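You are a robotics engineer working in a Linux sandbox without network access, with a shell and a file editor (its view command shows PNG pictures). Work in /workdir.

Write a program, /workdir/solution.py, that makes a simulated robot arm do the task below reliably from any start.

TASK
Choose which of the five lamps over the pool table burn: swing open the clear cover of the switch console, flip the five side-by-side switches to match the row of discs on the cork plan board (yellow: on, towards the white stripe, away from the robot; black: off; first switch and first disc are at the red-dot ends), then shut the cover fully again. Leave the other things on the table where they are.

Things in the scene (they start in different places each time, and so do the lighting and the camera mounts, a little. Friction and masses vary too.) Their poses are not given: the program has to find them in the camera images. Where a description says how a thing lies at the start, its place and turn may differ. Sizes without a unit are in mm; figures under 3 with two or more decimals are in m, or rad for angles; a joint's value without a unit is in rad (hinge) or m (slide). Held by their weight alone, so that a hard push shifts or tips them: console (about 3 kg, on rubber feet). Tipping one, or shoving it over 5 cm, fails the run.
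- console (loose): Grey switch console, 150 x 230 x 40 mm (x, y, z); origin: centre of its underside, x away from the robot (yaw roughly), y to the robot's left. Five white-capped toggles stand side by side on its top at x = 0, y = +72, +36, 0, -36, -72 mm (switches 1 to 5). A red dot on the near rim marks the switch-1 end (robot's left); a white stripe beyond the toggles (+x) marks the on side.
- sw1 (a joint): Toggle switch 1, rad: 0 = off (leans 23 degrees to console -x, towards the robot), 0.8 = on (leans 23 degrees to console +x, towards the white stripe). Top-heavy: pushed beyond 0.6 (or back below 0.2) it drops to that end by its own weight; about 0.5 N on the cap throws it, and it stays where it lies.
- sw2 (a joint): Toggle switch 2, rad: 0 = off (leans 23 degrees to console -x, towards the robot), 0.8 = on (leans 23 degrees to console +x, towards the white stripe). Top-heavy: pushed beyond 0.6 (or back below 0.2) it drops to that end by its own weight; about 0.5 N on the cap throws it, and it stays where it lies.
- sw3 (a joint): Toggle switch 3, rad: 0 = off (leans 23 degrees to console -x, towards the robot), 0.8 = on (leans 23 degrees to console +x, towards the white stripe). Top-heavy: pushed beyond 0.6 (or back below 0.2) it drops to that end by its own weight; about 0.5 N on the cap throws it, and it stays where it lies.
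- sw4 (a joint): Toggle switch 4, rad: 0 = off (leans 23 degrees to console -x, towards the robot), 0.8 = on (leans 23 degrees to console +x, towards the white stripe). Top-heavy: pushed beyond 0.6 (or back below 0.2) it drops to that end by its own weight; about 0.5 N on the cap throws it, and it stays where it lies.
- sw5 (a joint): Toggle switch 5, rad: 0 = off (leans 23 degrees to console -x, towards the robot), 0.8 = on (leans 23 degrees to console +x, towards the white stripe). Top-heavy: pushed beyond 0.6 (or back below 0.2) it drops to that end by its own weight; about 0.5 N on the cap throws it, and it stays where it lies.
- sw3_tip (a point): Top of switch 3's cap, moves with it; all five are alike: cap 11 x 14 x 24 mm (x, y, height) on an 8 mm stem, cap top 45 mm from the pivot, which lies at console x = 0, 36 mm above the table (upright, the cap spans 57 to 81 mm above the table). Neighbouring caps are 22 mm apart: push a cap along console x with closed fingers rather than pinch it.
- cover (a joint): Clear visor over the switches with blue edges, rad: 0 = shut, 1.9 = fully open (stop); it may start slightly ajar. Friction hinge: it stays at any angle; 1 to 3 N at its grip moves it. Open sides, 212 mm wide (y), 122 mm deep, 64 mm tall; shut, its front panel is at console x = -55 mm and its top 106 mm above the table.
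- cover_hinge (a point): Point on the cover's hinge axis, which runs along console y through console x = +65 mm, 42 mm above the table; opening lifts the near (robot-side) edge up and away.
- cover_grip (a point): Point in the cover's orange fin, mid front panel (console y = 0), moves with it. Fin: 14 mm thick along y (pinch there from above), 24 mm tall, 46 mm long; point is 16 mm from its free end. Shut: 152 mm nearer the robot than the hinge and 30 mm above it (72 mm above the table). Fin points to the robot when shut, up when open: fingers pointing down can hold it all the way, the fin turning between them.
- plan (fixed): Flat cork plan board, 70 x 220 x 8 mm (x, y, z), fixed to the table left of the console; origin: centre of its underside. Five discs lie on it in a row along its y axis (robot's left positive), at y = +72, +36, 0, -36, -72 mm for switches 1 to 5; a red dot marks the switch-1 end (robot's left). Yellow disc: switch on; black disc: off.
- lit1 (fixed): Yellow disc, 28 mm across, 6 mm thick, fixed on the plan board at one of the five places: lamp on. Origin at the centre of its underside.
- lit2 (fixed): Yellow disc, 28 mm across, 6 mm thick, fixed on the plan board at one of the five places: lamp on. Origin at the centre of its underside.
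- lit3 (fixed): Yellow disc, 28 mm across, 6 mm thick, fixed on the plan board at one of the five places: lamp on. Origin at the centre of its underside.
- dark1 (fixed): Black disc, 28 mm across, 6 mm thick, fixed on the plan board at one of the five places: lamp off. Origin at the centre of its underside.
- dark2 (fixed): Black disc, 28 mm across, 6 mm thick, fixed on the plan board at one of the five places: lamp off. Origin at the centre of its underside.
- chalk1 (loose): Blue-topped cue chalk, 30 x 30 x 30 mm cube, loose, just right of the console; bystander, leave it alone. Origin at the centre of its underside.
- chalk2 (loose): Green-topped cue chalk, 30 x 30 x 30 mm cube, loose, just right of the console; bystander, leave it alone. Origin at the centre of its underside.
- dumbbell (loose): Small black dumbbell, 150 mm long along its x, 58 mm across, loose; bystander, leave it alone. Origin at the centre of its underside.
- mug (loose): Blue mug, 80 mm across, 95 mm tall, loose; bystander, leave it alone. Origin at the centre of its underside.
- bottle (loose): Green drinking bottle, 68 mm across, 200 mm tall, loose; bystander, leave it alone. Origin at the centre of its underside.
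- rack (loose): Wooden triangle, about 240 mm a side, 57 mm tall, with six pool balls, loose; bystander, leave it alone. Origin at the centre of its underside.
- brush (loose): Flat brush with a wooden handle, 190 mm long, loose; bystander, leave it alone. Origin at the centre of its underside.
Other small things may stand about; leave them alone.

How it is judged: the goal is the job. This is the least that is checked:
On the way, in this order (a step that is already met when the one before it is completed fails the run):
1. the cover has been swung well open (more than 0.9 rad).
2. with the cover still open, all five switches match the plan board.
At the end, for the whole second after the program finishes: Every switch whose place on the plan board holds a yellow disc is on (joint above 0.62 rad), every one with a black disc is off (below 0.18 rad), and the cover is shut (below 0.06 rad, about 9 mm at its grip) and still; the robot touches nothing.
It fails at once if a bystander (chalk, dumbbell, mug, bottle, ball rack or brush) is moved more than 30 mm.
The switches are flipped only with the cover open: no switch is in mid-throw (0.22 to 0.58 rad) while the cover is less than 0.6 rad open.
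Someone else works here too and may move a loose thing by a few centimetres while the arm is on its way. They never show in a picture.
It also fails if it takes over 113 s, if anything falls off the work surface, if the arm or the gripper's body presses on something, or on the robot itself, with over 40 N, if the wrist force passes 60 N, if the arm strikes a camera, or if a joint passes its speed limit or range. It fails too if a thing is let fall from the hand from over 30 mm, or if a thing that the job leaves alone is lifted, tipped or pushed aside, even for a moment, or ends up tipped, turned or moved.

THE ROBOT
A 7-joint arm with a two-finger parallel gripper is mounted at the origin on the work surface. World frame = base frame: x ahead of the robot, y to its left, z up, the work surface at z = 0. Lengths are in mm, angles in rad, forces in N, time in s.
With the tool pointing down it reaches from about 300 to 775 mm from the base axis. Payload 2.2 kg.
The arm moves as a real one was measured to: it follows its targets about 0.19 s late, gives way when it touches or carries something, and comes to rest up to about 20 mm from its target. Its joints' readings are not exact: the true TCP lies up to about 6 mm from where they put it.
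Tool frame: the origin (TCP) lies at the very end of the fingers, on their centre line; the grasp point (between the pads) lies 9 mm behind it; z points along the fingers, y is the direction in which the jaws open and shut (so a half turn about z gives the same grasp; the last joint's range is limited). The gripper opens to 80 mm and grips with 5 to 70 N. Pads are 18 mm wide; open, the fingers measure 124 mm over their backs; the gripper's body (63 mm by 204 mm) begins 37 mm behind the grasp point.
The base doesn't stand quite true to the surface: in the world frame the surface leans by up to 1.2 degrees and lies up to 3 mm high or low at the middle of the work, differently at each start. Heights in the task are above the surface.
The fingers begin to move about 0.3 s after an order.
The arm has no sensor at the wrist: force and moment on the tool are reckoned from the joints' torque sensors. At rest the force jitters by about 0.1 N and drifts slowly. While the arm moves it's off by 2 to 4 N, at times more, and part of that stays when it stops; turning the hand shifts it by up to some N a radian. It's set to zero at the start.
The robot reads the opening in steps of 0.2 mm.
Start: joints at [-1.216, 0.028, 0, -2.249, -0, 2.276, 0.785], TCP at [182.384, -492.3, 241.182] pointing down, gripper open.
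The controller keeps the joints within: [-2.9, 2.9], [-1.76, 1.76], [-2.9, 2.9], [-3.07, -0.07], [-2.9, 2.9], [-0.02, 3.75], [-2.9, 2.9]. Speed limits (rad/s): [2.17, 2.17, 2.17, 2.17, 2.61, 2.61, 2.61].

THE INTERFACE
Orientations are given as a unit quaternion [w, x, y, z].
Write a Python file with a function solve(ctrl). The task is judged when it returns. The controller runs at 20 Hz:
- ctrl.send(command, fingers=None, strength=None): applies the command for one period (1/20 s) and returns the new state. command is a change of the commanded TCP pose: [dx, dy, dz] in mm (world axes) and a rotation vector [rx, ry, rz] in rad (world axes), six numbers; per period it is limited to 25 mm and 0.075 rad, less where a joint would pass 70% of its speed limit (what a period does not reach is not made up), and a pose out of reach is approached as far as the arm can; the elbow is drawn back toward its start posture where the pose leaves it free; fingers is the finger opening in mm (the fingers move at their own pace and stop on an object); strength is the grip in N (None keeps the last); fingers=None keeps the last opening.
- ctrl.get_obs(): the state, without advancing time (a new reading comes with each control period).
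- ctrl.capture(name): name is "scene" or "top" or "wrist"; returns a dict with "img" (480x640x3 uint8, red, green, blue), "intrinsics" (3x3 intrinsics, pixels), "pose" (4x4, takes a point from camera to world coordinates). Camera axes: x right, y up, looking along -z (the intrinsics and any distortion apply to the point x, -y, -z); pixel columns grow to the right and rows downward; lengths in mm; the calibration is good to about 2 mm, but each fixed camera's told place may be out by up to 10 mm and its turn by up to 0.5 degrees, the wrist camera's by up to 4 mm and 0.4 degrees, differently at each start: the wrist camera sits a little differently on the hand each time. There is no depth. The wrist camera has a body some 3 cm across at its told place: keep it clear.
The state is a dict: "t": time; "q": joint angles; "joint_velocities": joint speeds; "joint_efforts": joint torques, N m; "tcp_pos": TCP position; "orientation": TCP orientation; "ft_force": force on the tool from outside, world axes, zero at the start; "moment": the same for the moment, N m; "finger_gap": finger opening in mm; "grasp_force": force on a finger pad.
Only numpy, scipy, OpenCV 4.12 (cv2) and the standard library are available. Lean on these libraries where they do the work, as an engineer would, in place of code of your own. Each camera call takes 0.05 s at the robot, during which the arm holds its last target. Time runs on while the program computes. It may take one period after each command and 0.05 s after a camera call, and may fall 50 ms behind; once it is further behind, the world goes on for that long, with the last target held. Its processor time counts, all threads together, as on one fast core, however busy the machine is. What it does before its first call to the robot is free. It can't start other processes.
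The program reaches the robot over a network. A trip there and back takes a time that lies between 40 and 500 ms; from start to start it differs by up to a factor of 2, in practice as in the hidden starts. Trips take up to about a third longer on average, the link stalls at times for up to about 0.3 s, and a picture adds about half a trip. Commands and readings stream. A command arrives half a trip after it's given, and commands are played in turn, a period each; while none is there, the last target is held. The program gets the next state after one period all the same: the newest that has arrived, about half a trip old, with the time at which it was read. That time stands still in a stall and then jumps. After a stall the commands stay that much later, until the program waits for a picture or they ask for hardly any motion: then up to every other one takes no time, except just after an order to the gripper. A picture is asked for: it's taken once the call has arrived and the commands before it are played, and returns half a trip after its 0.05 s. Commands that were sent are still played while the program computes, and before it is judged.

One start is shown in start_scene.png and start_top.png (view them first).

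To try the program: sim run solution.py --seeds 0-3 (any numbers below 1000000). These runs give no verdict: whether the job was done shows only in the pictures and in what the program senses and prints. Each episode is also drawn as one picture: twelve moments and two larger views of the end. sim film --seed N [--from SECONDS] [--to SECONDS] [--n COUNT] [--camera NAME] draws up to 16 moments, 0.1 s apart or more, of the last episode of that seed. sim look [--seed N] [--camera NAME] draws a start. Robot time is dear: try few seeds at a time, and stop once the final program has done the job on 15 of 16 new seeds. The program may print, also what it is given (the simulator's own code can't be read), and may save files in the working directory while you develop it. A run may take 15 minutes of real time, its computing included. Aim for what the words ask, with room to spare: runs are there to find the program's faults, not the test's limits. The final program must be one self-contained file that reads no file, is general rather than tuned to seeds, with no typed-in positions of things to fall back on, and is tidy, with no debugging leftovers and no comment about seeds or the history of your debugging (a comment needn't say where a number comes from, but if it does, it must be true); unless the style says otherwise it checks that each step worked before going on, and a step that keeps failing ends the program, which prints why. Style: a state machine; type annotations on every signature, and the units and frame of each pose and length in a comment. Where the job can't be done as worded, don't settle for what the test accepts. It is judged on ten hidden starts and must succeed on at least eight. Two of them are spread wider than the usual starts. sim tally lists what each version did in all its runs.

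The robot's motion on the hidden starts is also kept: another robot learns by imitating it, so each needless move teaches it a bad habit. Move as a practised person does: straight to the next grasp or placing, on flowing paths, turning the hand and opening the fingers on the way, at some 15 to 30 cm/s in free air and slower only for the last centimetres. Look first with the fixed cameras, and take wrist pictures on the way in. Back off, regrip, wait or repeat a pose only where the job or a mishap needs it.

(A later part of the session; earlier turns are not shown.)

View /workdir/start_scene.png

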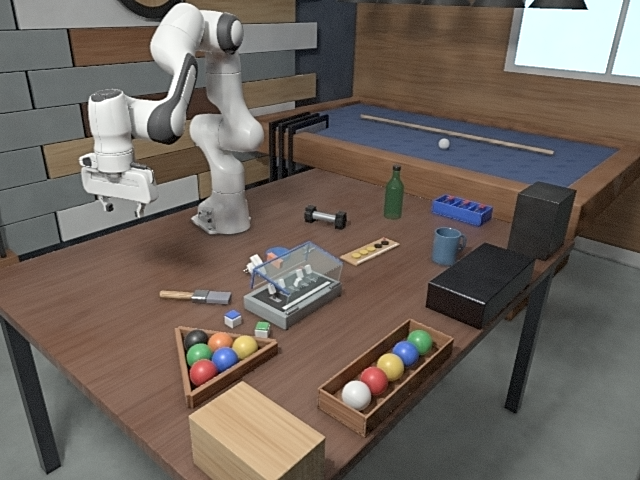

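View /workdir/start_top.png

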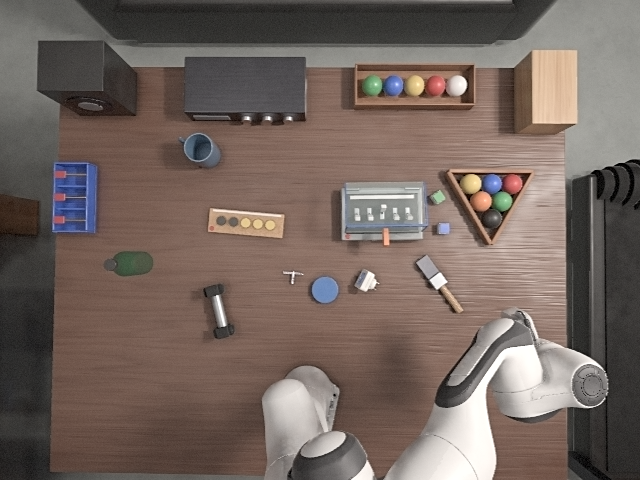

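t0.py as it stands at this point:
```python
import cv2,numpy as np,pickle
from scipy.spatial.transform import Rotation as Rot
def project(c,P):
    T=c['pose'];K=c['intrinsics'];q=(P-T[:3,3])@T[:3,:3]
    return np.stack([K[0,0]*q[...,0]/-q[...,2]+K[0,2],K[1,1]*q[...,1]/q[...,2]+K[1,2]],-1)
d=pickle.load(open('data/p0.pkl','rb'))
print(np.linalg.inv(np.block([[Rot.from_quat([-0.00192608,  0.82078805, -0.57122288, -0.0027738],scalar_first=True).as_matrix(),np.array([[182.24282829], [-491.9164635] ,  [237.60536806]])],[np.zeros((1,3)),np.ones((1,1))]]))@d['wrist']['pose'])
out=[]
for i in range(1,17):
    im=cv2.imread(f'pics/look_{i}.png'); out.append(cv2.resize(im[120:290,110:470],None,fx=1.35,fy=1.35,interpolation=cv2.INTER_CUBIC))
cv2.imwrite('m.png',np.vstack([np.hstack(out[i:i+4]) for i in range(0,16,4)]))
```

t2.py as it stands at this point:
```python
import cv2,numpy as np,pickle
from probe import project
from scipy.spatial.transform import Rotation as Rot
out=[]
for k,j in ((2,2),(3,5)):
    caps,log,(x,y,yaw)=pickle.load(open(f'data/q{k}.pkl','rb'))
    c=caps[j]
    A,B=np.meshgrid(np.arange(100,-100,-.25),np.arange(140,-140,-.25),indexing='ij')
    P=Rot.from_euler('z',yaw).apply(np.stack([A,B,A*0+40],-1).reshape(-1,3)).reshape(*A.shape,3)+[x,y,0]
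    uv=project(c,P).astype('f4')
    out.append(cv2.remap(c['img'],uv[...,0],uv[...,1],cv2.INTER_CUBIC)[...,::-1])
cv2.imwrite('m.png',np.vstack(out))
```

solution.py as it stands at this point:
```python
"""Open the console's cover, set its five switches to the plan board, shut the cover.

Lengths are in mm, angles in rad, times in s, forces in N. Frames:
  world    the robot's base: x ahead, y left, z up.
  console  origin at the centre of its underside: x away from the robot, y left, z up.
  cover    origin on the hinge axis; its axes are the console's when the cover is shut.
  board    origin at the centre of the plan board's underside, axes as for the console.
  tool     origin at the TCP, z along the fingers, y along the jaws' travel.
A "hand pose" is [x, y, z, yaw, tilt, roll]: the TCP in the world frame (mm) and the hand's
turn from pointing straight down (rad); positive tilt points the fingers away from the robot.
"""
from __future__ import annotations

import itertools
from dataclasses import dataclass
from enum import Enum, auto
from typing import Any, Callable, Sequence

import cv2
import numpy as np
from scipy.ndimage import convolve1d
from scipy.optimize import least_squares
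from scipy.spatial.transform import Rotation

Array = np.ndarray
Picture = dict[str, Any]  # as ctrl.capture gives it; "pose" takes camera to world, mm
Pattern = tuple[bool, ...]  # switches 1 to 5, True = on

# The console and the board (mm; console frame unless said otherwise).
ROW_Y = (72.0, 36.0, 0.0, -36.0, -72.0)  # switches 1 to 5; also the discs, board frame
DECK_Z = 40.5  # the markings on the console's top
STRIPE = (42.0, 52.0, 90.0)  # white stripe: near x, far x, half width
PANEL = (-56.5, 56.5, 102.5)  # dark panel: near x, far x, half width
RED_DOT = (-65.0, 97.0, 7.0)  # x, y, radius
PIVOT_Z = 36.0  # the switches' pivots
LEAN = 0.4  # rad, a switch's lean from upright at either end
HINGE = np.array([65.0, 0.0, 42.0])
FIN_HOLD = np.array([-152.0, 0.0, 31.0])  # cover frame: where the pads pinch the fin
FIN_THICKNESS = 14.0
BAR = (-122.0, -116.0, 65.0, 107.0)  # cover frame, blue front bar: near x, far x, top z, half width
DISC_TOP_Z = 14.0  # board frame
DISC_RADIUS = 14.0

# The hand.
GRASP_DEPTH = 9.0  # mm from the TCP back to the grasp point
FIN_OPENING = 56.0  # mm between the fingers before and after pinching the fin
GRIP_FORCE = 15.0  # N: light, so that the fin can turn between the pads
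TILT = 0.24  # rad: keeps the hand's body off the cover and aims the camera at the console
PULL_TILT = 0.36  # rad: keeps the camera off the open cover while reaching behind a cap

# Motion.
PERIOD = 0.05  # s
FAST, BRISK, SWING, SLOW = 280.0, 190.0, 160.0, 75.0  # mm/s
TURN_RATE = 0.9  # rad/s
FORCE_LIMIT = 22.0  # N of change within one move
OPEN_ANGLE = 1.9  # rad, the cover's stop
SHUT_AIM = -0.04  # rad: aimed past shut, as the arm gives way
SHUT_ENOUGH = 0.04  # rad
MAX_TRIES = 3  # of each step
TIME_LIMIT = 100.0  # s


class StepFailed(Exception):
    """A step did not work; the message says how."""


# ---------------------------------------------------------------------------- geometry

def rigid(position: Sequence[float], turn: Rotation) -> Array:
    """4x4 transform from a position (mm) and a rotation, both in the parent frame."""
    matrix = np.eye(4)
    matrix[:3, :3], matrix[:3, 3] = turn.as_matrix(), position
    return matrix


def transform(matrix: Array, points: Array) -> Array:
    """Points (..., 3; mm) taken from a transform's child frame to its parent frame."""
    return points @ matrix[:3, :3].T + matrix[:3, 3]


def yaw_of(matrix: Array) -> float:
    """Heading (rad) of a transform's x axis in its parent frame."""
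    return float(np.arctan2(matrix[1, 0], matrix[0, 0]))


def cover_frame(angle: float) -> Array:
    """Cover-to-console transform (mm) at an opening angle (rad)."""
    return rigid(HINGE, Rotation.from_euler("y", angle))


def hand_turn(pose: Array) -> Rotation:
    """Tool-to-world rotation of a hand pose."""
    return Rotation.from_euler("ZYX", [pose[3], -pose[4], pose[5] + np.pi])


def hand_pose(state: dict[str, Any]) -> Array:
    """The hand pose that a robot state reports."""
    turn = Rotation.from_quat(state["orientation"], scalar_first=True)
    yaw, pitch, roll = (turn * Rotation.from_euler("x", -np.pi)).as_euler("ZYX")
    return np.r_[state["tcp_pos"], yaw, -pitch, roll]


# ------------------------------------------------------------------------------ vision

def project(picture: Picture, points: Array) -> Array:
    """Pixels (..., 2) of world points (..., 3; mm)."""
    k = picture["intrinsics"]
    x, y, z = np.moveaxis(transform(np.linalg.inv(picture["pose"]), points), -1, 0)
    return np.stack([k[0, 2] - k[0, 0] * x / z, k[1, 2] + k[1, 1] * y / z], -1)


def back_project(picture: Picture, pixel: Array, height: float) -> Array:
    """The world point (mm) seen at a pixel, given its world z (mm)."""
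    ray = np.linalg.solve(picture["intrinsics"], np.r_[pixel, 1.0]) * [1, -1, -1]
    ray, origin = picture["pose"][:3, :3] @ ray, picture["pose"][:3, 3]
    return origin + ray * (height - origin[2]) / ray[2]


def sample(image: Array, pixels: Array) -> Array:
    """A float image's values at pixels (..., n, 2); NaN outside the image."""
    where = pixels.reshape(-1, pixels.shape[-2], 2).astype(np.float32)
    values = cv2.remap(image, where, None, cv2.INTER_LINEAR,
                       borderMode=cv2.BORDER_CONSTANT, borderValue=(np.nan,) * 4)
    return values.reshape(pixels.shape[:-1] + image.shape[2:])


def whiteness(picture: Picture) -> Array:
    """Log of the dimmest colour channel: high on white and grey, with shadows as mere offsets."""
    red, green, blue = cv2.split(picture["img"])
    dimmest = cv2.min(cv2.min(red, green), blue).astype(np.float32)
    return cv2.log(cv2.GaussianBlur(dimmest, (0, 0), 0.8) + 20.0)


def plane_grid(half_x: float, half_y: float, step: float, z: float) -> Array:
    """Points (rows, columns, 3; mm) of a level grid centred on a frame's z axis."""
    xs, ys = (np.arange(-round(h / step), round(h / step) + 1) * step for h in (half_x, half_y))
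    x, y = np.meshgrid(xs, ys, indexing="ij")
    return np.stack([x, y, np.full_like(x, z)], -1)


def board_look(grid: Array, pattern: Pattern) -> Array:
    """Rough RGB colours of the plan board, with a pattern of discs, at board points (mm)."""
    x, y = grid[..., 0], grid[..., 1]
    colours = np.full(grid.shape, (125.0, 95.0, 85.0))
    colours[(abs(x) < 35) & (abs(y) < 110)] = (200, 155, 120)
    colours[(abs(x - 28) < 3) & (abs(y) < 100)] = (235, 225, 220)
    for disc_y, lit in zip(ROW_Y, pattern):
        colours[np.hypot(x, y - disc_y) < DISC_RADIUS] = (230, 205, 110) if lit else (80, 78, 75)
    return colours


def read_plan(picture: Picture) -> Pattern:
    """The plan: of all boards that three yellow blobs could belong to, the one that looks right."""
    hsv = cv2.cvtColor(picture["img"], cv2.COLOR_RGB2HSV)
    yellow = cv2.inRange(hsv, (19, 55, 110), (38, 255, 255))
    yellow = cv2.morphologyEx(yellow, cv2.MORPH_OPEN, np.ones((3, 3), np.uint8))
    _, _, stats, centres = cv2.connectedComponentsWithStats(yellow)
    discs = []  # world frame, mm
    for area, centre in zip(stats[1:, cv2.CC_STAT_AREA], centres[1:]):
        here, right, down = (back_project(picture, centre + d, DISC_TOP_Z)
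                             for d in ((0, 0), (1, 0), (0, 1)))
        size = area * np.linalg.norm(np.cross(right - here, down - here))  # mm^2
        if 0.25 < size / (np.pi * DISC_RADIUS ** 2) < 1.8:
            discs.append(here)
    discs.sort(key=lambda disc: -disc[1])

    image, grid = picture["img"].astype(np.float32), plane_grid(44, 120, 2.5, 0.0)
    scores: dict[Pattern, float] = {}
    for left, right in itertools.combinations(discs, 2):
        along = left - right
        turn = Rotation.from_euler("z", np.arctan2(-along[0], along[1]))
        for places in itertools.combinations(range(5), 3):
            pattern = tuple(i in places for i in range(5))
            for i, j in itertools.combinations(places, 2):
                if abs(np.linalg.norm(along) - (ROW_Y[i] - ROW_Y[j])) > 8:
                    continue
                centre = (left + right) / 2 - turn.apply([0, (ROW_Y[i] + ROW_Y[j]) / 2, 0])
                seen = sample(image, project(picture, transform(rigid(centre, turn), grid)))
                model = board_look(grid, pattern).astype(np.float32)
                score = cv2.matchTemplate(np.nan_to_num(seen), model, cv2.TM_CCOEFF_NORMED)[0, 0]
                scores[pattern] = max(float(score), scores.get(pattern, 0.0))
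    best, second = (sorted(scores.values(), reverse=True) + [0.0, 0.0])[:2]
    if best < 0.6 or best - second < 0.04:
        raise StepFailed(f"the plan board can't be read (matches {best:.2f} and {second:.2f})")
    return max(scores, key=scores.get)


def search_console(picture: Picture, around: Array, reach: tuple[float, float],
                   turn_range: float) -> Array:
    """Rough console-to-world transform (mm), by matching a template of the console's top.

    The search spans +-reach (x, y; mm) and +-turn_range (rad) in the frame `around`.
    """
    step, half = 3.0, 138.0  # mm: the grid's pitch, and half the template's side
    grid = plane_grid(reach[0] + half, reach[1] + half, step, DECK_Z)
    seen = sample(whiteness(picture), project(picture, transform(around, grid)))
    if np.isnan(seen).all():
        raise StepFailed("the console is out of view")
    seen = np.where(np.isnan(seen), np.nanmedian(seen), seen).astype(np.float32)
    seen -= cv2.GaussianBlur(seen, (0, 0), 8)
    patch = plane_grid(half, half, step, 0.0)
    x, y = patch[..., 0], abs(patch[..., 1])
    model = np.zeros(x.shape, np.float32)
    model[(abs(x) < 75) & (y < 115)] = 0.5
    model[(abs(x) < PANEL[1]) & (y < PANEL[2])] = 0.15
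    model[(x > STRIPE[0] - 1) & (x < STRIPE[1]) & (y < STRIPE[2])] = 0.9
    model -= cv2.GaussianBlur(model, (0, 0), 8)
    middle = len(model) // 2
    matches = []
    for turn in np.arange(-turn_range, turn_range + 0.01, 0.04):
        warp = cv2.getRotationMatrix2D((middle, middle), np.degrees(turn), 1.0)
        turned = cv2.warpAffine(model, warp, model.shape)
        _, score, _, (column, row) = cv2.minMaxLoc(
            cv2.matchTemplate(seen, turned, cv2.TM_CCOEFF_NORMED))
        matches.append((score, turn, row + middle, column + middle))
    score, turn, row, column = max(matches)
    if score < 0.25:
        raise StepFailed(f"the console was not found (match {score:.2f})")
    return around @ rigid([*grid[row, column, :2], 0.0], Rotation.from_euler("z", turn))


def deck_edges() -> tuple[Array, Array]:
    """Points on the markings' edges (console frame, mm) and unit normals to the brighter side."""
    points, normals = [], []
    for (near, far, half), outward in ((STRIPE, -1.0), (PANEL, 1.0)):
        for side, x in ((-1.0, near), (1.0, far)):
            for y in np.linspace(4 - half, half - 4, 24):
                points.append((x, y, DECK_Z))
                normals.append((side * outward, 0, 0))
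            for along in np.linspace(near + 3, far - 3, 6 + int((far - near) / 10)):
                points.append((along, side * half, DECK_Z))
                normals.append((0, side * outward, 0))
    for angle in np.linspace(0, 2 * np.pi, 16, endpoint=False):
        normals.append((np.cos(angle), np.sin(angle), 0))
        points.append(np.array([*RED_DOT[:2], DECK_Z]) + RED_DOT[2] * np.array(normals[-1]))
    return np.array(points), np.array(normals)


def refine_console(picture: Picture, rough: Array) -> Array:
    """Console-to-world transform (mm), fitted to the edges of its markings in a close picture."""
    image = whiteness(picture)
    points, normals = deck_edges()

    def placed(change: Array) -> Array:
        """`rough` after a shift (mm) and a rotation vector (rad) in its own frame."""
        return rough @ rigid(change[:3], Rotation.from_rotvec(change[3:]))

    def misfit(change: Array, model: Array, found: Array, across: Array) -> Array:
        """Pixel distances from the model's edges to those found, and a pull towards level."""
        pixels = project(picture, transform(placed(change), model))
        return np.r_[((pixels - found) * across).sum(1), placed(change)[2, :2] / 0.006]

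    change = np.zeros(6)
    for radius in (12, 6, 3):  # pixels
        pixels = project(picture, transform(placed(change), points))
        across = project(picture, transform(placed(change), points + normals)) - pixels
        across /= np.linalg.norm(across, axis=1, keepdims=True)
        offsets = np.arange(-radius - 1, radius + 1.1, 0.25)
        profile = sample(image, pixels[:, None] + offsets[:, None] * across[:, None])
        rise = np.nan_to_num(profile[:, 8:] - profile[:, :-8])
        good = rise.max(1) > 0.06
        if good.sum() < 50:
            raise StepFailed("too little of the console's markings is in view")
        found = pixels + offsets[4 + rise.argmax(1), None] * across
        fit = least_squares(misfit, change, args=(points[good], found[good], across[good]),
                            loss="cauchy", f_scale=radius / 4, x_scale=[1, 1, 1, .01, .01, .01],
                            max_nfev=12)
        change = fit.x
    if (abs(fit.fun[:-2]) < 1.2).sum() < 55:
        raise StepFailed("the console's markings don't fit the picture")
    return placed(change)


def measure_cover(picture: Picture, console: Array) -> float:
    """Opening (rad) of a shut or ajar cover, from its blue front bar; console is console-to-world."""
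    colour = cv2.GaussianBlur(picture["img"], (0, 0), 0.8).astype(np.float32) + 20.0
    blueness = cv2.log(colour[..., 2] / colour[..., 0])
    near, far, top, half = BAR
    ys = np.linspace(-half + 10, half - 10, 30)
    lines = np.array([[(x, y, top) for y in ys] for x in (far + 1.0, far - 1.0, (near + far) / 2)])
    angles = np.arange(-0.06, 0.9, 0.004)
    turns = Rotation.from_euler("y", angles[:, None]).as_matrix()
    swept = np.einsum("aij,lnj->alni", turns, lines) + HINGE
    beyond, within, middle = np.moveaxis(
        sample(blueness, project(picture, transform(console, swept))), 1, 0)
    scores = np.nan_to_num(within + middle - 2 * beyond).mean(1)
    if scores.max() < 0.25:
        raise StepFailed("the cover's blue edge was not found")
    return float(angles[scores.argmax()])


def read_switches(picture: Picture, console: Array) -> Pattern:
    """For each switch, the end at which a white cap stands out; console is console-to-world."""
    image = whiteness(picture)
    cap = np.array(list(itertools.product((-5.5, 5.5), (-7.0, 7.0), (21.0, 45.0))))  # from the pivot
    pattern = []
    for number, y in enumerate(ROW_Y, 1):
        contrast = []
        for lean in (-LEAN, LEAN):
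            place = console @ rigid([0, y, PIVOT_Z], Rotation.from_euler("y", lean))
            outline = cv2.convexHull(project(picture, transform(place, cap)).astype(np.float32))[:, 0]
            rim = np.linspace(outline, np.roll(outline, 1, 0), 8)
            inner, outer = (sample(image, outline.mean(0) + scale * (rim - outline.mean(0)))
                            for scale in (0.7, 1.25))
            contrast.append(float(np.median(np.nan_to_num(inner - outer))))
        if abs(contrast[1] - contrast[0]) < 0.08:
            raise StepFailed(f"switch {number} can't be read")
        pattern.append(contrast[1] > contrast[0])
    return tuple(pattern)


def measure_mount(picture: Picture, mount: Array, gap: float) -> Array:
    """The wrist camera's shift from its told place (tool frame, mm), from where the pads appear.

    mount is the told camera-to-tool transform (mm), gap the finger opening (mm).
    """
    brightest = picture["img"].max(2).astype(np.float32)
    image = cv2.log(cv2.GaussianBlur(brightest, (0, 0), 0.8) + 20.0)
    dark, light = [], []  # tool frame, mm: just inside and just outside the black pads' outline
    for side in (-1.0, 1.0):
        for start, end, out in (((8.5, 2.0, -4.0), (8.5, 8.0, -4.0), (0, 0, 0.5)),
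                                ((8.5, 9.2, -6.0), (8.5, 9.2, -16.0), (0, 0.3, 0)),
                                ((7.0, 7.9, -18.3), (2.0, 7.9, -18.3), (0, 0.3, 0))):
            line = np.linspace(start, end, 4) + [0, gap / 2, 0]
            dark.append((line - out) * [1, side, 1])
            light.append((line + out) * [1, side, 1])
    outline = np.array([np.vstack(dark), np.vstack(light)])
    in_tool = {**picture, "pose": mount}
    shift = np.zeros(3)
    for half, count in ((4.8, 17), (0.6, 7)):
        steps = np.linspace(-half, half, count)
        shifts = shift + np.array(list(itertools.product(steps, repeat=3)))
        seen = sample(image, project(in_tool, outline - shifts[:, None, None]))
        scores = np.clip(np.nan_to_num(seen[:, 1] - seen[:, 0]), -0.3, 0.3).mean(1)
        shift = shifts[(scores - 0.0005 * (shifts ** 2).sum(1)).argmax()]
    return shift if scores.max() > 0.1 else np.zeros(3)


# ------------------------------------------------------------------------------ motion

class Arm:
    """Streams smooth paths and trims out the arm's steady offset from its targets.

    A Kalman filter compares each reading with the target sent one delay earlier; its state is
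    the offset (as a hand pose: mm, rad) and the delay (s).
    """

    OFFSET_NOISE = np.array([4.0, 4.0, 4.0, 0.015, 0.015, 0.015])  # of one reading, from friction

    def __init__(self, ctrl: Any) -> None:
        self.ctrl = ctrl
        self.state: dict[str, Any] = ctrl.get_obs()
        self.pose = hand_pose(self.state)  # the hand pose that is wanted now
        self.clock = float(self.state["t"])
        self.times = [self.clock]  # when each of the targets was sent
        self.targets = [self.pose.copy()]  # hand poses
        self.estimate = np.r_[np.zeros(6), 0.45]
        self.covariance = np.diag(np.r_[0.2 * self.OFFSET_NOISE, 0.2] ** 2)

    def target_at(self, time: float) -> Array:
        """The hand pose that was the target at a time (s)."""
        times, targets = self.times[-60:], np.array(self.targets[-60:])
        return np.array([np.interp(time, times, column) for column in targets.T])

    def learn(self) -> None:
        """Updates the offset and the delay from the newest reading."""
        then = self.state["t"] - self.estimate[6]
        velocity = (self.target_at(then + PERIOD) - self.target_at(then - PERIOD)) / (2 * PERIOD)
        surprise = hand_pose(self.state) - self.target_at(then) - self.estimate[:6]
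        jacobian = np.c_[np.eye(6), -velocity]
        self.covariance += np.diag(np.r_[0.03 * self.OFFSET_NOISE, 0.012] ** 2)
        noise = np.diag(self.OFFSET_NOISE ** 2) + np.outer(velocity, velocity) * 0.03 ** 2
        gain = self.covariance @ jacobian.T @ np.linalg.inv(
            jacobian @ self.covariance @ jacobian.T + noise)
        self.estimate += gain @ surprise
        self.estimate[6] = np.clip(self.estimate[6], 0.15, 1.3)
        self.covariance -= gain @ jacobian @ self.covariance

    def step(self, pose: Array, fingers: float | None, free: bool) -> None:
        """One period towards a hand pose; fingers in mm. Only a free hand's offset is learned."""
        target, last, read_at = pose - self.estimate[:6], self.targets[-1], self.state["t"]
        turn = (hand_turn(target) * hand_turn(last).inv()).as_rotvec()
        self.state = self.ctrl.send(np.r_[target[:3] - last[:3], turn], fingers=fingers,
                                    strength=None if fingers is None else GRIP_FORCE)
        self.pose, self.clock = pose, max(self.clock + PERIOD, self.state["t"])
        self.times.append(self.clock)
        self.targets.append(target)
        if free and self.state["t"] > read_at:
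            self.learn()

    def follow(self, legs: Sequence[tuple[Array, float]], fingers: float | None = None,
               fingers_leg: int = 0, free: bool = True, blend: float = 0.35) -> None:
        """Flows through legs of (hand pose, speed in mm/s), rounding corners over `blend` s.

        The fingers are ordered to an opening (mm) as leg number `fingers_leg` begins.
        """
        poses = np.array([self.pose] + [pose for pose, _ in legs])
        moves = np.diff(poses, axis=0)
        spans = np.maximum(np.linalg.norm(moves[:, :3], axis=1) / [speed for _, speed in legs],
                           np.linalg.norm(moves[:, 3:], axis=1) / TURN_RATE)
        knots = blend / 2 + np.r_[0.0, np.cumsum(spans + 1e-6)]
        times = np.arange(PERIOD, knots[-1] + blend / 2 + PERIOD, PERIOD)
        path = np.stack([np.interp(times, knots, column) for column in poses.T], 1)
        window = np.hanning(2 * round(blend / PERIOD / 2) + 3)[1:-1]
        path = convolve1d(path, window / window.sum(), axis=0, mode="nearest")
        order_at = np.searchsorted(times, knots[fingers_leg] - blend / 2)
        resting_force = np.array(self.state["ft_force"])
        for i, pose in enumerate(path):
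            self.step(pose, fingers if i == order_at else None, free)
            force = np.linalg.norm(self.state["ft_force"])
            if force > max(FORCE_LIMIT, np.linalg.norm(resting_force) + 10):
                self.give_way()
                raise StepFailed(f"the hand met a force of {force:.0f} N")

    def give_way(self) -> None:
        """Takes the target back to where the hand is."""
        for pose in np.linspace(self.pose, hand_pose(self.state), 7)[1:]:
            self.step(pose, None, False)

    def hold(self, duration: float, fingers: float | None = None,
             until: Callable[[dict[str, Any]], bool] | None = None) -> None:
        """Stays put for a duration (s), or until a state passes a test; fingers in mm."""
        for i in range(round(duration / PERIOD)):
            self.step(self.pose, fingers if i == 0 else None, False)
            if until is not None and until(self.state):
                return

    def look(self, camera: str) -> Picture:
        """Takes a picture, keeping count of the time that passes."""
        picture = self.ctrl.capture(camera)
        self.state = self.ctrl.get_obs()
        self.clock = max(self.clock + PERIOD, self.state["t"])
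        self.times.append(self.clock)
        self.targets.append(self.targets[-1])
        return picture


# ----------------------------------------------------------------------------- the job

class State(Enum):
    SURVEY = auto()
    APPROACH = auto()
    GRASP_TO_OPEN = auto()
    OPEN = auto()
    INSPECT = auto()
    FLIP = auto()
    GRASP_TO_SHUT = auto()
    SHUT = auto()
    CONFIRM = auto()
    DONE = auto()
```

```bash
cd /workdir; sed -i 's/^PULL_TILT = 0.36/PULL_TILT = 0.42/; s/order_at = np.searchsorted(times, knots\[fingers_leg\] - blend \/ 2)/order_at = np.searchsorted(times, knots[fingers_leg])/; s/^    CONFIRM = auto()/    CONFIRM = auto()\n    RECOVER = auto()/' solution.py; cat >> solution.py <<'E'


class Job:
    """The state machine. Each state's method does one step, checks it and names the next."""

    def __init__(self, ctrl: Any) -> None:
        self.arm = Arm(ctrl)
        self.failures = dict.fromkeys(State, 0)
        self.plan: Pattern = ()
        self.switches: Pattern = ()  # as last seen with the cover open
        self.console = np.eye(4)  # console-to-world, mm
        self.cover = 0.0  # rad open
        self.held_at = 0.0  # rad about the hinge, from the shut cover's -x to where the fin is held
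        self.mount_shift: Array | None = None  # wrist camera from its told place; tool frame, mm

    def run(self) -> None:
        """Steps through the states until the job is done or a step keeps failing."""
        steps: dict[State, Callable[[], State]] = {
            State.SURVEY: self.survey, State.APPROACH: self.approach,
            State.GRASP_TO_OPEN: self.grasp_to_open, State.OPEN: self.open_cover,
            State.INSPECT: self.inspect, State.FLIP: self.flip,
            State.GRASP_TO_SHUT: self.grasp_to_shut, State.SHUT: self.shut_cover,
            State.CONFIRM: self.confirm, State.RECOVER: self.recover}
        state = State.SURVEY
        while state is not State.DONE:
            if self.arm.clock > TIME_LIMIT:
                print(f"Stopped before {state.name}: out of time.")
                return
            try:
                state = steps[state]()
            except StepFailed as failure:
                self.failures[state] += 1
                self.report(f"{state.name} failed: {failure}")
                if self.failures[state] >= MAX_TRIES:
                    print(f"Stopped: {state.name} failed {MAX_TRIES} times; {failure}.")
                    return
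                state = state if state is State.SURVEY else State.RECOVER
        self.report("done: the switches match the plan and the cover is shut")

    # Helpers.

    def report(self, text: str) -> None:
        """Prints a line of progress."""
        print(f"{self.arm.clock:5.1f} s  {text}")

    def at(self, x: float, y: float, z: float, tilt: float = TILT) -> Array:
        """Hand pose, square to the console, with the TCP at a console point (mm); tilt in rad."""
        return np.r_[transform(self.console, np.array([x, y, z])), yaw_of(self.console), tilt, 0.0]

    def at_fin(self, angle: float, standoff: float = 0.0) -> Array:
        """Hand pose that holds the fin at a cover angle (rad), or stands off from it (mm)."""
        slant = TILT + 0.4 * angle  # rad from upright towards the robot: the way in and out
        tcp = (transform(cover_frame(angle), FIN_HOLD)
               + GRASP_DEPTH * np.array([np.sin(TILT), 0.0, -np.cos(TILT)])
               + standoff * np.array([-np.sin(slant), 0.0, np.cos(slant)]))
        return self.at(*tcp)

    def over_fin(self) -> Array:
        """Hand pose above a shut or ajar cover, with the fin and the whole console in view."""
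        return self.at(-78.0, 0.0, 195.0, TILT + 0.06)

    def hand_bearing(self) -> float:
        """Angle (rad) about the hinge from the console's -x up to the reported grasp point."""
        pose = hand_pose(self.arm.state)
        grasp = pose[:3] - hand_turn(pose).apply([0.0, 0.0, GRASP_DEPTH])
        x, _, z = transform(np.linalg.inv(self.console), grasp) - HINGE
        return float(np.arctan2(z, -x))

    def sight_console(self) -> Picture:
        """Takes a wrist picture and places the console anew, as it may have been moved."""
        picture = self.arm.look("wrist")
        pose = hand_pose(self.arm.state)
        tool = rigid(pose[:3], hand_turn(pose))
        if self.mount_shift is None:
            self.mount_shift = measure_mount(picture, np.linalg.inv(tool) @ picture["pose"],
                                             self.arm.state["finger_gap"])
        shift = rigid(tool[:3, :3] @ self.mount_shift, Rotation.identity())
        picture = {**picture, "pose": shift @ picture["pose"]}
        rough = search_console(picture, self.console, (75.0, 75.0), 0.32)
        self.console = refine_console(picture, rough)
        return picture

    def holds_fin(self, state: dict[str, Any]) -> bool:
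        """Whether the fingers press on something as thick as the fin."""
        return abs(state["finger_gap"] - FIN_THICKNESS) < 3.5 and state["grasp_force"] > 3.0

    def pinch_fin(self) -> None:
        """Brings the open fingers round the fin and shuts them on it."""
        self.arm.follow([(self.at_fin(self.cover, 40.0), BRISK), (self.at_fin(self.cover), SLOW)])
        self.arm.hold(2.2, fingers=0.0,
                      until=lambda state: self.holds_fin(state) or state["finger_gap"] < 5.0)
        if not self.holds_fin(self.arm.state):
            raise StepFailed(f"no fin between the fingers (gap {self.arm.state['finger_gap']:.1f} mm)")
        self.held_at = self.hand_bearing() - self.cover

    def swing_cover(self, goal: float) -> None:
        """Carries the fin along its arc to a cover angle (rad), easing in, and lets go."""
        angles = np.linspace(self.cover, goal, 25)[1:]
        self.arm.follow([(self.at_fin(angle), SWING if abs(goal - angle) > 0.1 else SLOW)
                         for angle in angles], free=False)
        held = self.holds_fin(self.arm.state)
        self.arm.hold(0.3, fingers=FIN_OPENING)
        if not held:
            raise StepFailed("the fin slipped from the fingers")

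    # States.

    def survey(self) -> State:
        """Reads the plan and roughly places the console, from a fixed camera."""
        picture = self.arm.look("scene" if self.failures[State.SURVEY] == 1 else "top")
        self.plan = read_plan(picture)
        reachable = rigid([540.0, 0.0, 0.0], Rotation.identity())  # middle of the arm's reach, mm
        self.console = search_console(picture, reachable, (230.0, 420.0), 0.72)
        self.report(f"plan {show(self.plan)}")
        return State.APPROACH

    def approach(self) -> State:
        """Sweeps to above the fin and takes a close look at the console and its cover."""
        self.arm.follow([(self.over_fin(), FAST)], fingers=FIN_OPENING, blend=0.7)
        self.cover = measure_cover(self.sight_console(), self.console)
        self.report(f"cover found {self.cover:.2f} rad open")
        return State.GRASP_TO_OPEN

    def grasp_to_open(self) -> State:
        """Takes the fin of the shut or ajar cover."""
        self.pinch_fin()
        return State.OPEN

    def open_cover(self) -> State:
        """Swings the cover up to its stop, which leaves room for the wrist camera."""
        self.swing_cover(OPEN_ANGLE)
        self.cover = min(self.hand_bearing() - self.held_at, OPEN_ANGLE)
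        return State.INSPECT

    def inspect(self) -> State:
        return State.DONE

    def flip(self) -> State:
        return State.DONE
E
python3 - <<'E'
s=open('/workdir/solution.py').read()
i=s.index('    def open_cover(self)')
s=s[:i]+'''    def open_cover(self) -> State:
        """Swings the cover up to its stop, which leaves room for the wrist camera, and leaves it."""
        self.swing_cover(OPEN_ANGLE)
        self.arm.follow([(self.at_fin(OPEN_ANGLE, 40.0), SWING), (self.at(-20.0, 0.0, 160.0), FAST)],
                        fingers=0.0, fingers_leg=1)
        self.cover = self.released_at()
        if self.cover < OPEN_ENOUGH:
            raise StepFailed(f"the cover only opened to {self.cover:.2f} rad")
        self.report(f"cover opened to {self.cover:.2f} rad")
        return State.INSPECT

    def inspect(self) -> State:
        """Reads the switches from above."""
        self.switches = read_switches(self.sight_console(), self.console)
        self.report(f"switches {show(self.switches)}")
        return State.GRASP_TO_SHUT if self.switches == self.plan else State.FLIP

    def flip(self) -> State:
        """Throws each wrong switch with the shut fingertips, hopping from one to the next."""
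        if self.passes >= MAX_TRIES:
            raise GiveUp(f"the switches still read {show(self.switches)}, not {show(self.plan)}")
        extra = 4.0 * self.passes  # mm of further travel for a switch that stayed put
        self.passes += 1
        if self.arm.state["finger_gap"] > FIN_OPENING - 2:
            self.arm.hold(0.5, fingers=0.0)
        legs = []
        for y, now, wanted in zip(ROW_Y, self.switches, self.plan):
            if now != wanted:
                stroke, tilt, way = (PUSH_ON, TILT, 1) if wanted else (PULL_OFF, PULL_TILT, -1)
                for (x, z), more, speed in zip(stroke, (0, 0, extra, extra), (BRISK, 110, SLOW, 110)):
                    legs.append((self.at(x + way * more, y, z, tilt), speed))
        self.arm.follow(legs + [(self.at(-5.0, 0.0, 180.0), BRISK)], fingers=FIN_OPENING,
                        fingers_leg=len(legs), blend=0.3)
        return State.INSPECT

    def grasp_to_shut(self) -> State:
        """Takes the fin of the open cover."""
        self.pinch_fin()
        return State.SHUT

    def shut_cover(self) -> State:
        """Swings the cover down on to the console and lifts the hand clear."""
        self.swing_cover(SHUT_AIM)
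        self.arm.follow([(self.at_fin(0.0, 40.0), SWING), (self.over_fin(), BRISK)])
        return State.CONFIRM

    def confirm(self) -> State:
        """Sees that the cover has stayed shut."""
        self.cover = measure_cover(self.sight_console(), self.console)
        if self.cover > SHUT_ENOUGH:
            raise StepFailed(f"the cover is still {self.cover:.2f} rad open")
        self.report(f"cover seen at {self.cover:.3f} rad")
        return State.DONE

    def recover(self) -> State:
        """Lets go, rises to where the cover is in view at any angle, and picks the job up again."""
        if self.arm.state["finger_gap"] > 5.0:
            self.arm.hold(0.4, fingers=FIN_OPENING)
        lifted = self.arm.pose.copy()
        lifted[2] = max(lifted[2], 230.0)
        self.arm.follow([(lifted, SWING), (self.at(0.0, 0.0, 300.0, TILT + 0.06), BRISK)],
                        fingers=FIN_OPENING, fingers_leg=1)
        self.cover = measure_cover(self.sight_console(), self.console)
        self.report(f"cover found {self.cover:.2f} rad open")
        if self.switches == self.plan:
            return State.DONE if self.cover <= SHUT_ENOUGH else State.GRASP_TO_SHUT
        return State.INSPECT if self.cover >= OPEN_ENOUGH else State.GRASP_TO_OPEN


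def show(pattern: Pattern) -> str:
    """A pattern in words."""
    return " ".join("on" if on else "off" for on in pattern)


def solve(ctrl: Any) -> None:
    """Entry point."""
    Job(ctrl).run()
'''
s=s.replace('''    """A step did not work; the message says how."""
''','''    """A step did not work; the message says how."""


class GiveUp(Exception):
    """There is no use in trying further; the message says why."""
''')
a=s.index("        state = State.SURVEY\n        while");b=s.index("    # Helpers.")
s=s[:a]+'''        state = State.SURVEY
        while state is not State.DONE:
            if self.arm.clock > TIME_LIMIT:
                raise GiveUp(f"out of time before {state.name}")
            try:
                state = steps[state]()
            except StepFailed as failure:
                self.failures[state] += 1
                self.report(f"{state.name} failed: {failure}")
                if self.failures[state] >= MAX_TRIES:
                    raise GiveUp(f"{state.name} keeps failing: {failure}") from failure
                state = state if state is State.SURVEY else State.RECOVER
        self.report("done: the switches match the plan and the cover is shut")

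'''+s[b:]
s=s.replace("    Job(ctrl).run()\n",'''    try:
        Job(ctrl).run()
    except GiveUp as reason:
        print(f"Stopped: {reason}.")
''')
s=s.replace("SHUT_AIM =","OPEN_ENOUGH = 1.75  # rad\nSHUT_AIM =")
s=s.replace("MAX_TRIES = 3",'''# Strokes of the TCP, as (x, z) in the console frame, mm: over, beside and through a cap, and out.
PUSH_ON = ((-46.0, 98.0), (-39.0, 66.0), (5.0, 68.0), (-2.0, 100.0))
PULL_OFF = ((37.0, 100.0), (43.0, 65.0), (-3.0, 72.0), (0.0, 100.0))
MAX_TRIES = 3''')
s=s.replace("        self.mount_shift: Array","        self.passes = 0  # over the row of switches\n        self.mount_shift: Array")
s=s.replace('''        self.held_at = 0.0  # rad about the hinge, from the shut cover's -x to where the fin is held
''','''        self.held_at = 0.0  # rad by which the grasp point's bearing exceeds the cover's angle
''')
# the hand's reading when it let go
s=s.replace('''    def hand_bearing(self) -> float:
        """Angle (rad) about the hinge from the console's -x up to the reported grasp point."""
        pose = hand_pose(self.arm.state)''','''    def hand_bearing(self, state: dict[str, Any]) -> float:
        """Angle (rad) about the hinge from the console's -x up to a state's grasp point."""
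        pose = hand_pose(state)''')
s=s.replace("self.held_at = self.hand_bearing() - self.cover","self.held_at = self.hand_bearing(self.arm.state) - self.cover")
s=s.replace('''        self.cover = self.released_at()
''','''        self.cover = min(self.hand_bearing(self.arm.last_grip) - self.held_at, OPEN_ANGLE)
''')
s=s.replace('''        self.times.append(self.clock)
        self.targets.append(target)
''','''        self.times.append(self.clock)
        self.targets.append(target)
        if holds_fin(self.state):
            self.last_grip = self.state
''')
s=s.replace('''        self.pose = hand_pose(self.state)  #''','''        self.last_grip = self.state  # the newest state in which the fin was held
        self.pose = hand_pose(self.state)  #''')
a=s.index("    def holds_fin");b=s.index("    def pinch_fin")
s=s[:a]+s[b:]
s=s.replace("self.holds_fin","holds_fin")
s=s.replace("class Arm:",'''def holds_fin(state: dict[str, Any]) -> bool:
    """Whether the fingers press on something as thick as the fin."""
    return abs(state["finger_gap"] - FIN_THICKNESS) < 3.5 and state["grasp_force"] > 3.0


class Arm:''')
open('/workdir/solution.py','w').write(s)
E
cat > wrap.py <<'E'

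# ---- development recorder
import pickle, os, time, traceback
_solve = solve
class _Rec:
    def __init__(s,c): s.c=c; s.log=[]; s.caps=[]; s.job=None
    def get_obs(s): return s.c.get_obs()
    def send(s,cmd,fingers=None,strength=None):
        o=s.c.send(cmd,fingers=fingers,strength=strength); j=s.job
        s.log.append(dict(o=o,want=j.arm.pose.copy(),est=j.arm.estimate.copy(),tgt=j.arm.targets[-1].copy(),console=j.console.copy(),clock=j.arm.clock,f=fingers,cover=j.cover)); return o
    def capture(s,n):
        c=s.c.capture(n); s.caps.append({**c,'name':n,'obs':s.c.get_obs(),'prior':s.job.console.copy(),'i':len(s.log)}); return c
def solve(ctrl):
    r=_Rec(ctrl); r.job=j=Job(r)
    try: j.run()
    except Exception: print(traceback.format_exc())
    print('mount',j.mount_shift,'delay',j.arm.estimate[6])
    n=f'data/r{time.time_ns()}.pkl'; print(n)
    pickle.dump((r.caps,r.log,j.mount_shift,j.console),open(n,'wb'))
E
cat > t5.py <<'E'
from solution import *
import pickle,time
np.set_printoptions(precision=2,suppress=True,linewidth=200)
base=pickle.load(open('data/p0.pkl','rb'))['top']
def P(T): return np.r_[T[:3,3],Rotation.from_matrix(T[:3,:3]).as_euler('ZYX')*[1,100,100]]
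for f in ['start_top.png']+[f'pics/look_{i}.png' for i in range(1,17)]:
    c={**base,'img':cv2.imread(f)[...,::-1].copy()}
    t=time.process_time();p=read_plan(c);t1=time.process_time()
    T=search_console(c,rigid([540,0,0],Rotation.identity()),(230,420),.72)
    print(f,show(p),P(T)[:4],round(t1-t,3),round(time.process_time()-t1,3))
for k in (2,3):
    caps,log,(x,y,yaw)=pickle.load(open(f'data/q{k}.pkl','rb'))
    T0=rigid([x+30,y-40,0],Rotation.from_euler('z',yaw+.1))
    for c in caps:
        if c['name']!='wrist':continue
        t=time.process_time()
        pose=hand_pose(c['obs']);tool=rigid(pose[:3],hand_turn(pose))
        m=measure_mount(c,np.linalg.inv(tool)@c['pose'],c['obs']['finger_gap']);t1=time.process_time()
        R=search_console(c,T0,(75,75),.32);T=refine_console(c,R)
        t2=time.process_time();a=measure_cover(c,T);t3=time.process_time()
        try: sw=show(read_switches(c,T))
        except Exception as e: sw=e
        print(m,P(R)[:4],P(T),round(a,3),sw,np.array([t1-t,t2-t1,t3-t2]),(np.linalg.inv(tool)@c['pose'])[:3,3])
E
python3 t5.py
```

```text
start_top.png off off on on on [ 531.   -216.      0.      0.04] 0.055 0.055
pics/look_1.png on off on off on [ 567.   -129.      0.     -0.24] 0.016 0.052
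pics/look_2.png on on off on off [555.   -72.     0.     0.04] 0.04 0.052
pics/look_3.png off on on off on [606.   -45.     0.    -0.24] 0.041 0.052
pics/look_4.png on on off on off [531.    57.     0.    -0.12] 0.041 0.051
Traceback (most recent call last):
  File "/workdir/t5.py", line 8, in <module>
    t=time.process_time();p=read_plan(c);t1=time.process_time()
                            ~~~~~~~~~^^^
  File "/workdir/solution.py", line 192, in read_plan
    raise StepFailed(f"the plan board can't be read (matches {best:.2f} and {second:.2f})")
solution.StepFailed: the plan board can't be read (matches 0.00 and 0.00)
```

```bash
cd /workdir; python3 - <<'E'
s=open('solution.py').read()
a=s.index("def back_project");b=s.index("def sample(");s=s[:a]+s[b:]
a=s.index("def read_plan");b=s.index("    scores: dict[Pattern")
s=s[:a]+'''def read_plan(picture: Picture) -> Pattern:
    """The plan: of all boards that the yellowest blobs could lie on, the one that looks right."""
    image, step = picture["img"].astype(np.float32), 3.0  # mm, the grid's pitch
    table = transform(rigid(WORK_CENTRE, Rotation.identity()), plane_grid(300, 660, step, DISC_TOP_Z))
    red, green, blue = cv2.split(np.nan_to_num(sample(image, project(picture, table))))
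    yellowness = np.minimum(red, green) - blue
    blobs = -gaussian_laplace(yellowness, 0.7 * DISC_RADIUS / step)
    peaks = blobs == maximum_filter(blobs, round(2 * DISC_RADIUS / step))
    discs = sorted(table[peaks][np.argsort(-blobs[peaks])[:16]], key=lambda disc: -disc[1])

    grid = plane_grid(44, 120, 2.5, 0.0)
    models = {pattern: board_look(grid, pattern)
              for pattern in itertools.product((False, True), repeat=5) if sum(pattern) == 3}
'''+s[b:]
a=s.index("        for places in itertools.comb");b=s.index("    best, second")
s=s[:a]+'''        for i, j in itertools.combinations(range(5), 2):
            if abs(np.linalg.norm(along) - (ROW_Y[i] - ROW_Y[j])) > 8:
                continue
            centre = (left + right) / 2 - turn.apply([0, (ROW_Y[i] + ROW_Y[j]) / 2, 0])
            board = transform(rigid(centre, turn), grid)
            seen = np.nan_to_num(sample(image, project(picture, board)))
            for pattern, model in models.items():
                score = float(cv2.matchTemplate(seen, model, cv2.TM_CCOEFF_NORMED)[0, 0])
                scores[pattern] = max(score, scores.get(pattern, 0.0))
'''+s[b:]
s=s.replace("colours = np.full(grid.shape, (125.0, 95.0, 85.0))","colours = np.full(grid.shape, (125, 95, 85), np.float32)")
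s=s.replace("import convolve1d","import convolve1d, gaussian_laplace, maximum_filter")
s=s.replace("# The hand.\n","# The hand.\nWORK_CENTRE = (540.0, 0.0, 0.0)  # world frame, mm: middle of the arm's reach, where searches centre\n")
s=s.replace('''        reachable = rigid([540.0, 0.0, 0.0], Rotation.identity())  # middle of the arm's reach, mm
        self.console = search_console(picture, reachable, (230.0, 420.0), 0.72)''','''        self.console = search_console(picture, rigid(WORK_CENTRE, Rotation.identity()),
                                      (230.0, 420.0), 0.72)''')
open('solution.py','w').write(s)
E
cat > dbg.sh <<'E'
sed -e 's/^    if best < 0.6 or/    print("   plan",round(best,2),round(second,2),end=" ")\n&/' -e 's/^    if score < 0.25:/    print("[m %.2f]"%score,end=" ")\n&/' -e 's/^    if (abs(fit.fun/    print("[in %d]"%(abs(fit.fun[:-2]) < 1.2).sum(),end=" ")\n&/' -e 's/^        if abs(contrast/        print("%.2f"%(contrast[1]-contrast[0]),end=" ")\n&/' -e 's/^    if scores.max() < 0.25:/    print("[c %.2f]"%scores.max(),end=" ")\n&/' -e 's/^    return shift if/    print("[f %.2f]"%scores.max(),end=" ")\n&/' solution.py > soldbg.py
E
sh dbg.sh; sed -i 's/from solution/from soldbg/' t5.py; cat >> t5.py <<'E'
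for k in (0,1):
    d=pickle.load(open(f'data/p{k}.pkl','rb'))
    for n in ('top','scene'):
        try: print(show(read_plan(d[n])),P(search_console(d[n],rigid([540,0,0],Rotation.identity()),(230,420),.72)))
        except Exception as e: print(e)
E
python3 t5.py
```

```text
   plan 0.82 0.64 [m 0.63] start_top.png off off on on on [ 531.   -216.      0.      0.04] 0.39 0.054
   plan 0.84 0.73 [m 0.65] pics/look_1.png on off on off on [ 567.   -129.      0.     -0.24] 0.272 0.054
   plan 0.87 0.71 [m 0.64] pics/look_2.png on on off on off [555.   -72.     0.     0.04] 0.355 0.055
   plan 0.87 0.68 [m 0.45] pics/look_3.png off on on off on [606.   -45.     0.    -0.24] 0.277 0.052
   plan 0.84 0.7 [m 0.60] pics/look_4.png on on off on off [531.    57.     0.    -0.12] 0.357 0.051
   plan 0.85 0.68 [m 0.55] pics/look_5.png on off on on off [519.   -84.     0.    -0.08] 0.222 0.051
   plan 0.84 0.66 [m 0.59] pics/look_6.png off off on on on [579.  -60.    0.   -0.2] 0.307 0.049
   plan 0.91 0.74 [m 0.63] pics/look_7.png on on on off off [534.   -48.     0.     0.16] 0.303 0.049
   plan 0.83 0.66 [m 0.59] pics/look_8.png on on off on off [ 558.   -102.      0.      0.16] 0.267 0.053
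   plan 0.86 0.67 [m 0.58] pics/look_9.png on on off on off [ 522.   -198.      0.     -0.16] 0.301 0.053
   plan 0.84 0.66 [m 0.55] pics/look_10.png off on on off on [ 609.   -156.      0.     -0.28] 0.467 0.051
   plan 0.85 0.69 [m 0.60] pics/look_11.png on off on on off [582.  -96.    0.   -0.2] 0.192 0.053
   plan 0.75 0.6 [m 0.65] pics/look_12.png on on on off off [609.   -21.     0.    -0.12] 0.389 0.053
   plan 0.82 0.66 [m 0.58] pics/look_13.png on on on off off [ 558.   -120.      0.      0.24] 0.402 0.053
   plan 0.88 0.71 [m 0.67] pics/look_14.png on on off off on [564.    84.     0.    -0.24] 0.297 0.052
   plan 0.89 0.68 [m 0.57] pics/look_15.png on off off on on [ 516.   -192.      0.     -0.08] 0.335 0.053
   plan 0.9 0.71 [m 0.66] pics/look_16.png on off on on off [576.   -81.     0.    -0.12] 0.334 0.052
[f 0.30] [m 0.48] [in 145] [c 0.75] -0.27 -0.44 0.28 -0.35 -0.31 [ 1.4 -3.4  1.6] [536.03 -46.14   0.    -0.26] [533.62 -47.07   9.32  -0.27  -1.49  -0.28] 0.108 off off on off off [0.03 0.04 0.01] [ 76.06 -15.81 -93.2 ]
[f 0.30] [m 0.47] [in 147] [c 0.75] -0.28 -0.46 0.27 -0.31 -0.32 [ 0.8 -1.4  1. ] [536.03 -46.14   0.    -0.26] [533.69 -46.89   9.45  -0.27  -1.18  -0.22] 0.104 off off on off off [0.02 0.03 0.  ] [ 76.44 -18.05 -92.32]
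[f 0.30] [m 0.52] [in 146] [c 0.84] -0.25 -0.45 0.49 -0.33 -0.37 [ 0.8 -1.   1. ] [536.03 -46.14   0.    -0.26] [533.58 -44.46   8.54  -0.27  -1.11   0.01] 0.104 off off on off off [0.02 0.03 0.  ] [ 76.44 -18.41 -92.33]
[f 0.30] [m 0.38] [in 145] [c 0.71] -0.26 -0.40 0.60 -0.31 -0.26 [ 0.6 -1.4  1.2] [536.03 -46.14   0.    -0.26] [533.2  -46.93   8.44  -0.27  -0.98   0.5 ] 0.1 off off on off off [0.02 0.03 0.01] [ 76.49 -18.08 -92.34]
[f 0.30] [m 0.43] [in 137] [c 0.61] -0.17 -0.30 0.54 -0.41 -0.42 [ 0.6 -1.2  1. ] [533.08 -45.6    0.    -0.26] [531.96 -47.93   8.44  -0.27  -1.66   0.27] 0.116 off off on off off [0.02 0.03 0.  ] [ 76.48 -18.21 -92.34]
[f 0.30] [m 0.49] [in 148] [c 0.65] -0.31 -0.52 0.20 -0.34 -0.34 [2.4 1.  1.4] [534.07 120.21   0.     0.3 ] [532.35 117.72   4.92   0.28   0.17  -1.98] 0.252 off off on off off [0.02 0.03 0.  ] [ 75.27 -15.93 -93.79]
[f 0.30] [m 0.49] [in 148] [c 0.64] -0.34 -0.58 0.15 -0.33 -0.33 [1.  2.4 0. ] [534.07 120.21   0.     0.3 ] [532.37 117.85   5.02   0.29   0.13  -1.78] 0.252 off off on off off [0.02 0.03 0.01] [ 76.26 -18.09 -92.34]
[f 0.30] [m 0.50] [in 145] [c 0.73] 0.03 [0.6 2.6 0.2] [534.07 120.21   0.     0.3 ] [531.92 120.21   4.96   0.29   0.14  -1.11] 0.252 switch 1 can't be read [0.02 0.03 0.  ] [ 76.48 -18.14 -92.3 ]
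[f 0.30] [m 0.40] [in 126] [c 0.67] -0.20 -0.47 0.31 -0.25 -0.23 [0.8 2.4 0.2] [534.07 120.21   0.     0.3 ] [532.72 118.57   4.19   0.29  -0.22  -2.7 ] 0.252 off off on off off [0.02 0.03 0.01] [ 76.45 -18.06 -92.3 ]
[f 0.30] [m 0.47] [in 134] [c 0.64] -0.13 -0.19 0.43 -0.55 -0.43 [0.6 2.4 0. ] [532.4  116.31   0.     0.3 ] [531.31 116.13   3.85   0.29   0.41  -1.23] 0.252 off off on off off [0.02 0.03 0.01] [ 76.49 -18.08 -92.32]
   plan 0.83 0.65 [m 0.62] on on off off on [534.   -48.     0.    -0.28   0.     0.  ]
   plan 0.57 0.53 the plan board can't be read (matches 0.57 and 0.53)
   plan 0.81 0.63 [m 0.60] on off on off on [522.   126.     0.     0.28   0.     0.  ]
   plan 0.65 0.53 [m 0.58] on off on off on [537.   105.     0.     0.28   0.     0.  ]
```

```bash
cd /workdir; python3 - <<'E'
s=open('solution.py').read()
s=s.replace('''            for pattern, model in models.items():
                score = float(cv2.matchTemplate(seen, model, cv2.TM_CCOEFF_NORMED)[0, 0])
                scores[pattern] = max(score, scores.get(pattern, 0.0))
''','''            seen = (seen - seen.mean((0, 1))).ravel()
            scores = np.maximum(scores, models @ seen / (np.linalg.norm(seen) + 1e-6))
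''')
a=s.index("    models = {pattern");b=s.index("    for left, right in")
s=s[:a]+'''    patterns = [p for p in itertools.product((False, True), repeat=5) if sum(p) == 3]
    looks = np.array([board_look(grid, pattern) for pattern in patterns])
    models = (looks - looks.mean((1, 2), keepdims=True)).reshape(len(patterns), -1)
    models /= np.linalg.norm(models, axis=1, keepdims=True)
    scores = np.zeros(len(patterns))  # each pattern's best correlation
'''+s[b:]
s=s.replace("best, second = (sorted(scores.values(), reverse=True) + [0.0, 0.0])[:2]","second, best = np.sort(scores)[-2:]")
s=s.replace("return max(scores, key=scores.get)","return patterns[scores.argmax()]")
s=s.replace("if best < 0.6 or","if best < 0.55 or")
s=s.replace("GRASP_DEPTH = 9.0","CAMERA_PLACE = (76.5, -18.1, -92.3)  # tool frame, mm: the wrist camera as told\nCAMERA_PITCH = 0.3575  # rad by which it looks back towards the fingers, as told\nGRASP_DEPTH = 9.0")
s=s.replace("def measure_mount(picture: Picture, mount: Array, gap: float)","def measure_mount(picture: Picture, gap: float)")
s=s.replace("    mount is the told camera-to-tool transform (mm), gap the finger opening (mm).","    gap is the finger opening (mm).")
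s=s.replace('''    in_tool = {**picture, "pose": mount}''','''    in_tool = {**picture, "pose": CAMERA_MOUNT}''')
s=s.replace('''def transform(matrix''','''# The wrist camera as told: camera-to-tool, mm.
CAMERA_MOUNT = rigid(CAMERA_PLACE, Rotation.from_euler("ZX", [np.pi / 2, np.pi - CAMERA_PITCH]))


def transform(matrix''')
a=s.index("        pose = hand_pose(self.arm.state)\n        tool");b=s.index("        rough = search_console")
s=s[:a]+'''        if self.mount_shift is None:
            self.mount_shift = measure_mount(picture, self.arm.state["finger_gap"])
        shift = rigid(CAMERA_MOUNT[:3, :3].T @ self.mount_shift, Rotation.identity())
        picture = {**picture, "pose": picture["pose"] @ shift}
'''+s[b:]
open('solution.py','w').write(s)
E
python3 -c "
from solution import *
print(CAMERA_MOUNT.round(4))"
sh dbg.sh; sed -i "s/measure_mount(c,np.linalg.inv(tool)@c\['pose'\],/measure_mount(c,/" t5.py; python3 t5.py | sed -n '1,3p;18,24p' | cut -c1-150
cat solution.py wrap.py > dev.py; sim run dev.py --seeds 0
```

```text
[[  0.       0.9368   0.3499  76.5   ]
 [  1.      -0.      -0.     -18.1   ]
 [  0.       0.3499  -0.9368 -92.3   ]
 [  0.       0.       0.       1.    ]]
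[m 0.63] start_top.png off off on on on [ 531.   -216.      0.      0.04] 0.038 0.052
[m 0.65] pics/look_1.png on off on off on [ 567.   -129.      0.     -0.24] 0.023 0.052
[m 0.64] pics/look_2.png on on off on off [555.   -72.     0.     0.04] 0.025 0.052
[f 0.30] [m 0.48] [in 145] [c 0.75] -0.27 -0.44 0.28 -0.35 -0.31 [ 1.  -1.4  0.6] [536.03 -46.14   0.    -0.26] [533.62 -47.07   9.32  -0.27  -1.49  -
[f 0.30] [m 0.47] [in 147] [c 0.75] -0.28 -0.46 0.27 -0.31 -0.32 [ 1.  -1.4  0.6] [536.03 -46.14   0.    -0.26] [533.69 -46.89   9.45  -0.27  -1.18  -
[f 0.30] [m 0.52] [in 146] [c 0.84] -0.25 -0.45 0.49 -0.33 -0.37 [ 1.  -1.4  0.6] [536.03 -46.14   0.    -0.26] [533.58 -44.46   8.54  -0.27  -1.11   
[f 0.30] [m 0.38] [in 145] [c 0.71] -0.26 -0.40 0.60 -0.31 -0.26 [ 0.6 -1.4  1.2] [536.03 -46.14   0.    -0.26] [533.2  -46.93   8.44  -0.27  -0.98   
[f 0.30] [m 0.43] [in 137] [c 0.61] -0.17 -0.30 0.54 -0.41 -0.42 [ 0.8 -1.4  0.8] [533.08 -45.6    0.    -0.26] [531.96 -47.93   8.44  -0.27  -1.66   
[f 0.30] [m 0.49] [in 148] [c 0.65] -0.31 -0.52 0.20 -0.34 -0.34 [0.8 2.4 0. ] [534.07 120.21   0.     0.3 ] [532.35 117.72   4.92   0.28   0.17  -1.9
[f 0.30] [m 0.49] [in 148] [c 0.64] -0.34 -0.58 0.15 -0.33 -0.33 [0.8 2.4 0. ] [534.07 120.21   0.     0.3 ] [532.37 117.85   5.02   0.29   0.13  -1.7
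seed 0: ran (25.51 s, 0.22 s of it while the program computed)
  peaks (forces smoothed over 0.04 s; joint_speed as a share of its limit): {'wrist_N': 9.66, 'joint_speed': 0.54}
  printed:
      0.2 s  plan on on off off on
      3.3 s  cover found 0.09 rad open
      9.3 s  cover opened to 1.88 rad
      9.7 s  switches off off on off off
     17.2 s  switches on on off off on
     24.1 s  cover seen at 0.020 rad
     24.1 s  done: the switches match the plan and the cover is shut
    mount [ 1.  -1.4  0.6] delay 0.6046913778574357
    data/r1799223911874602399.pkl
seed 0 drawn, picture: /workdir/pics/film_5_0.png
1 run
```

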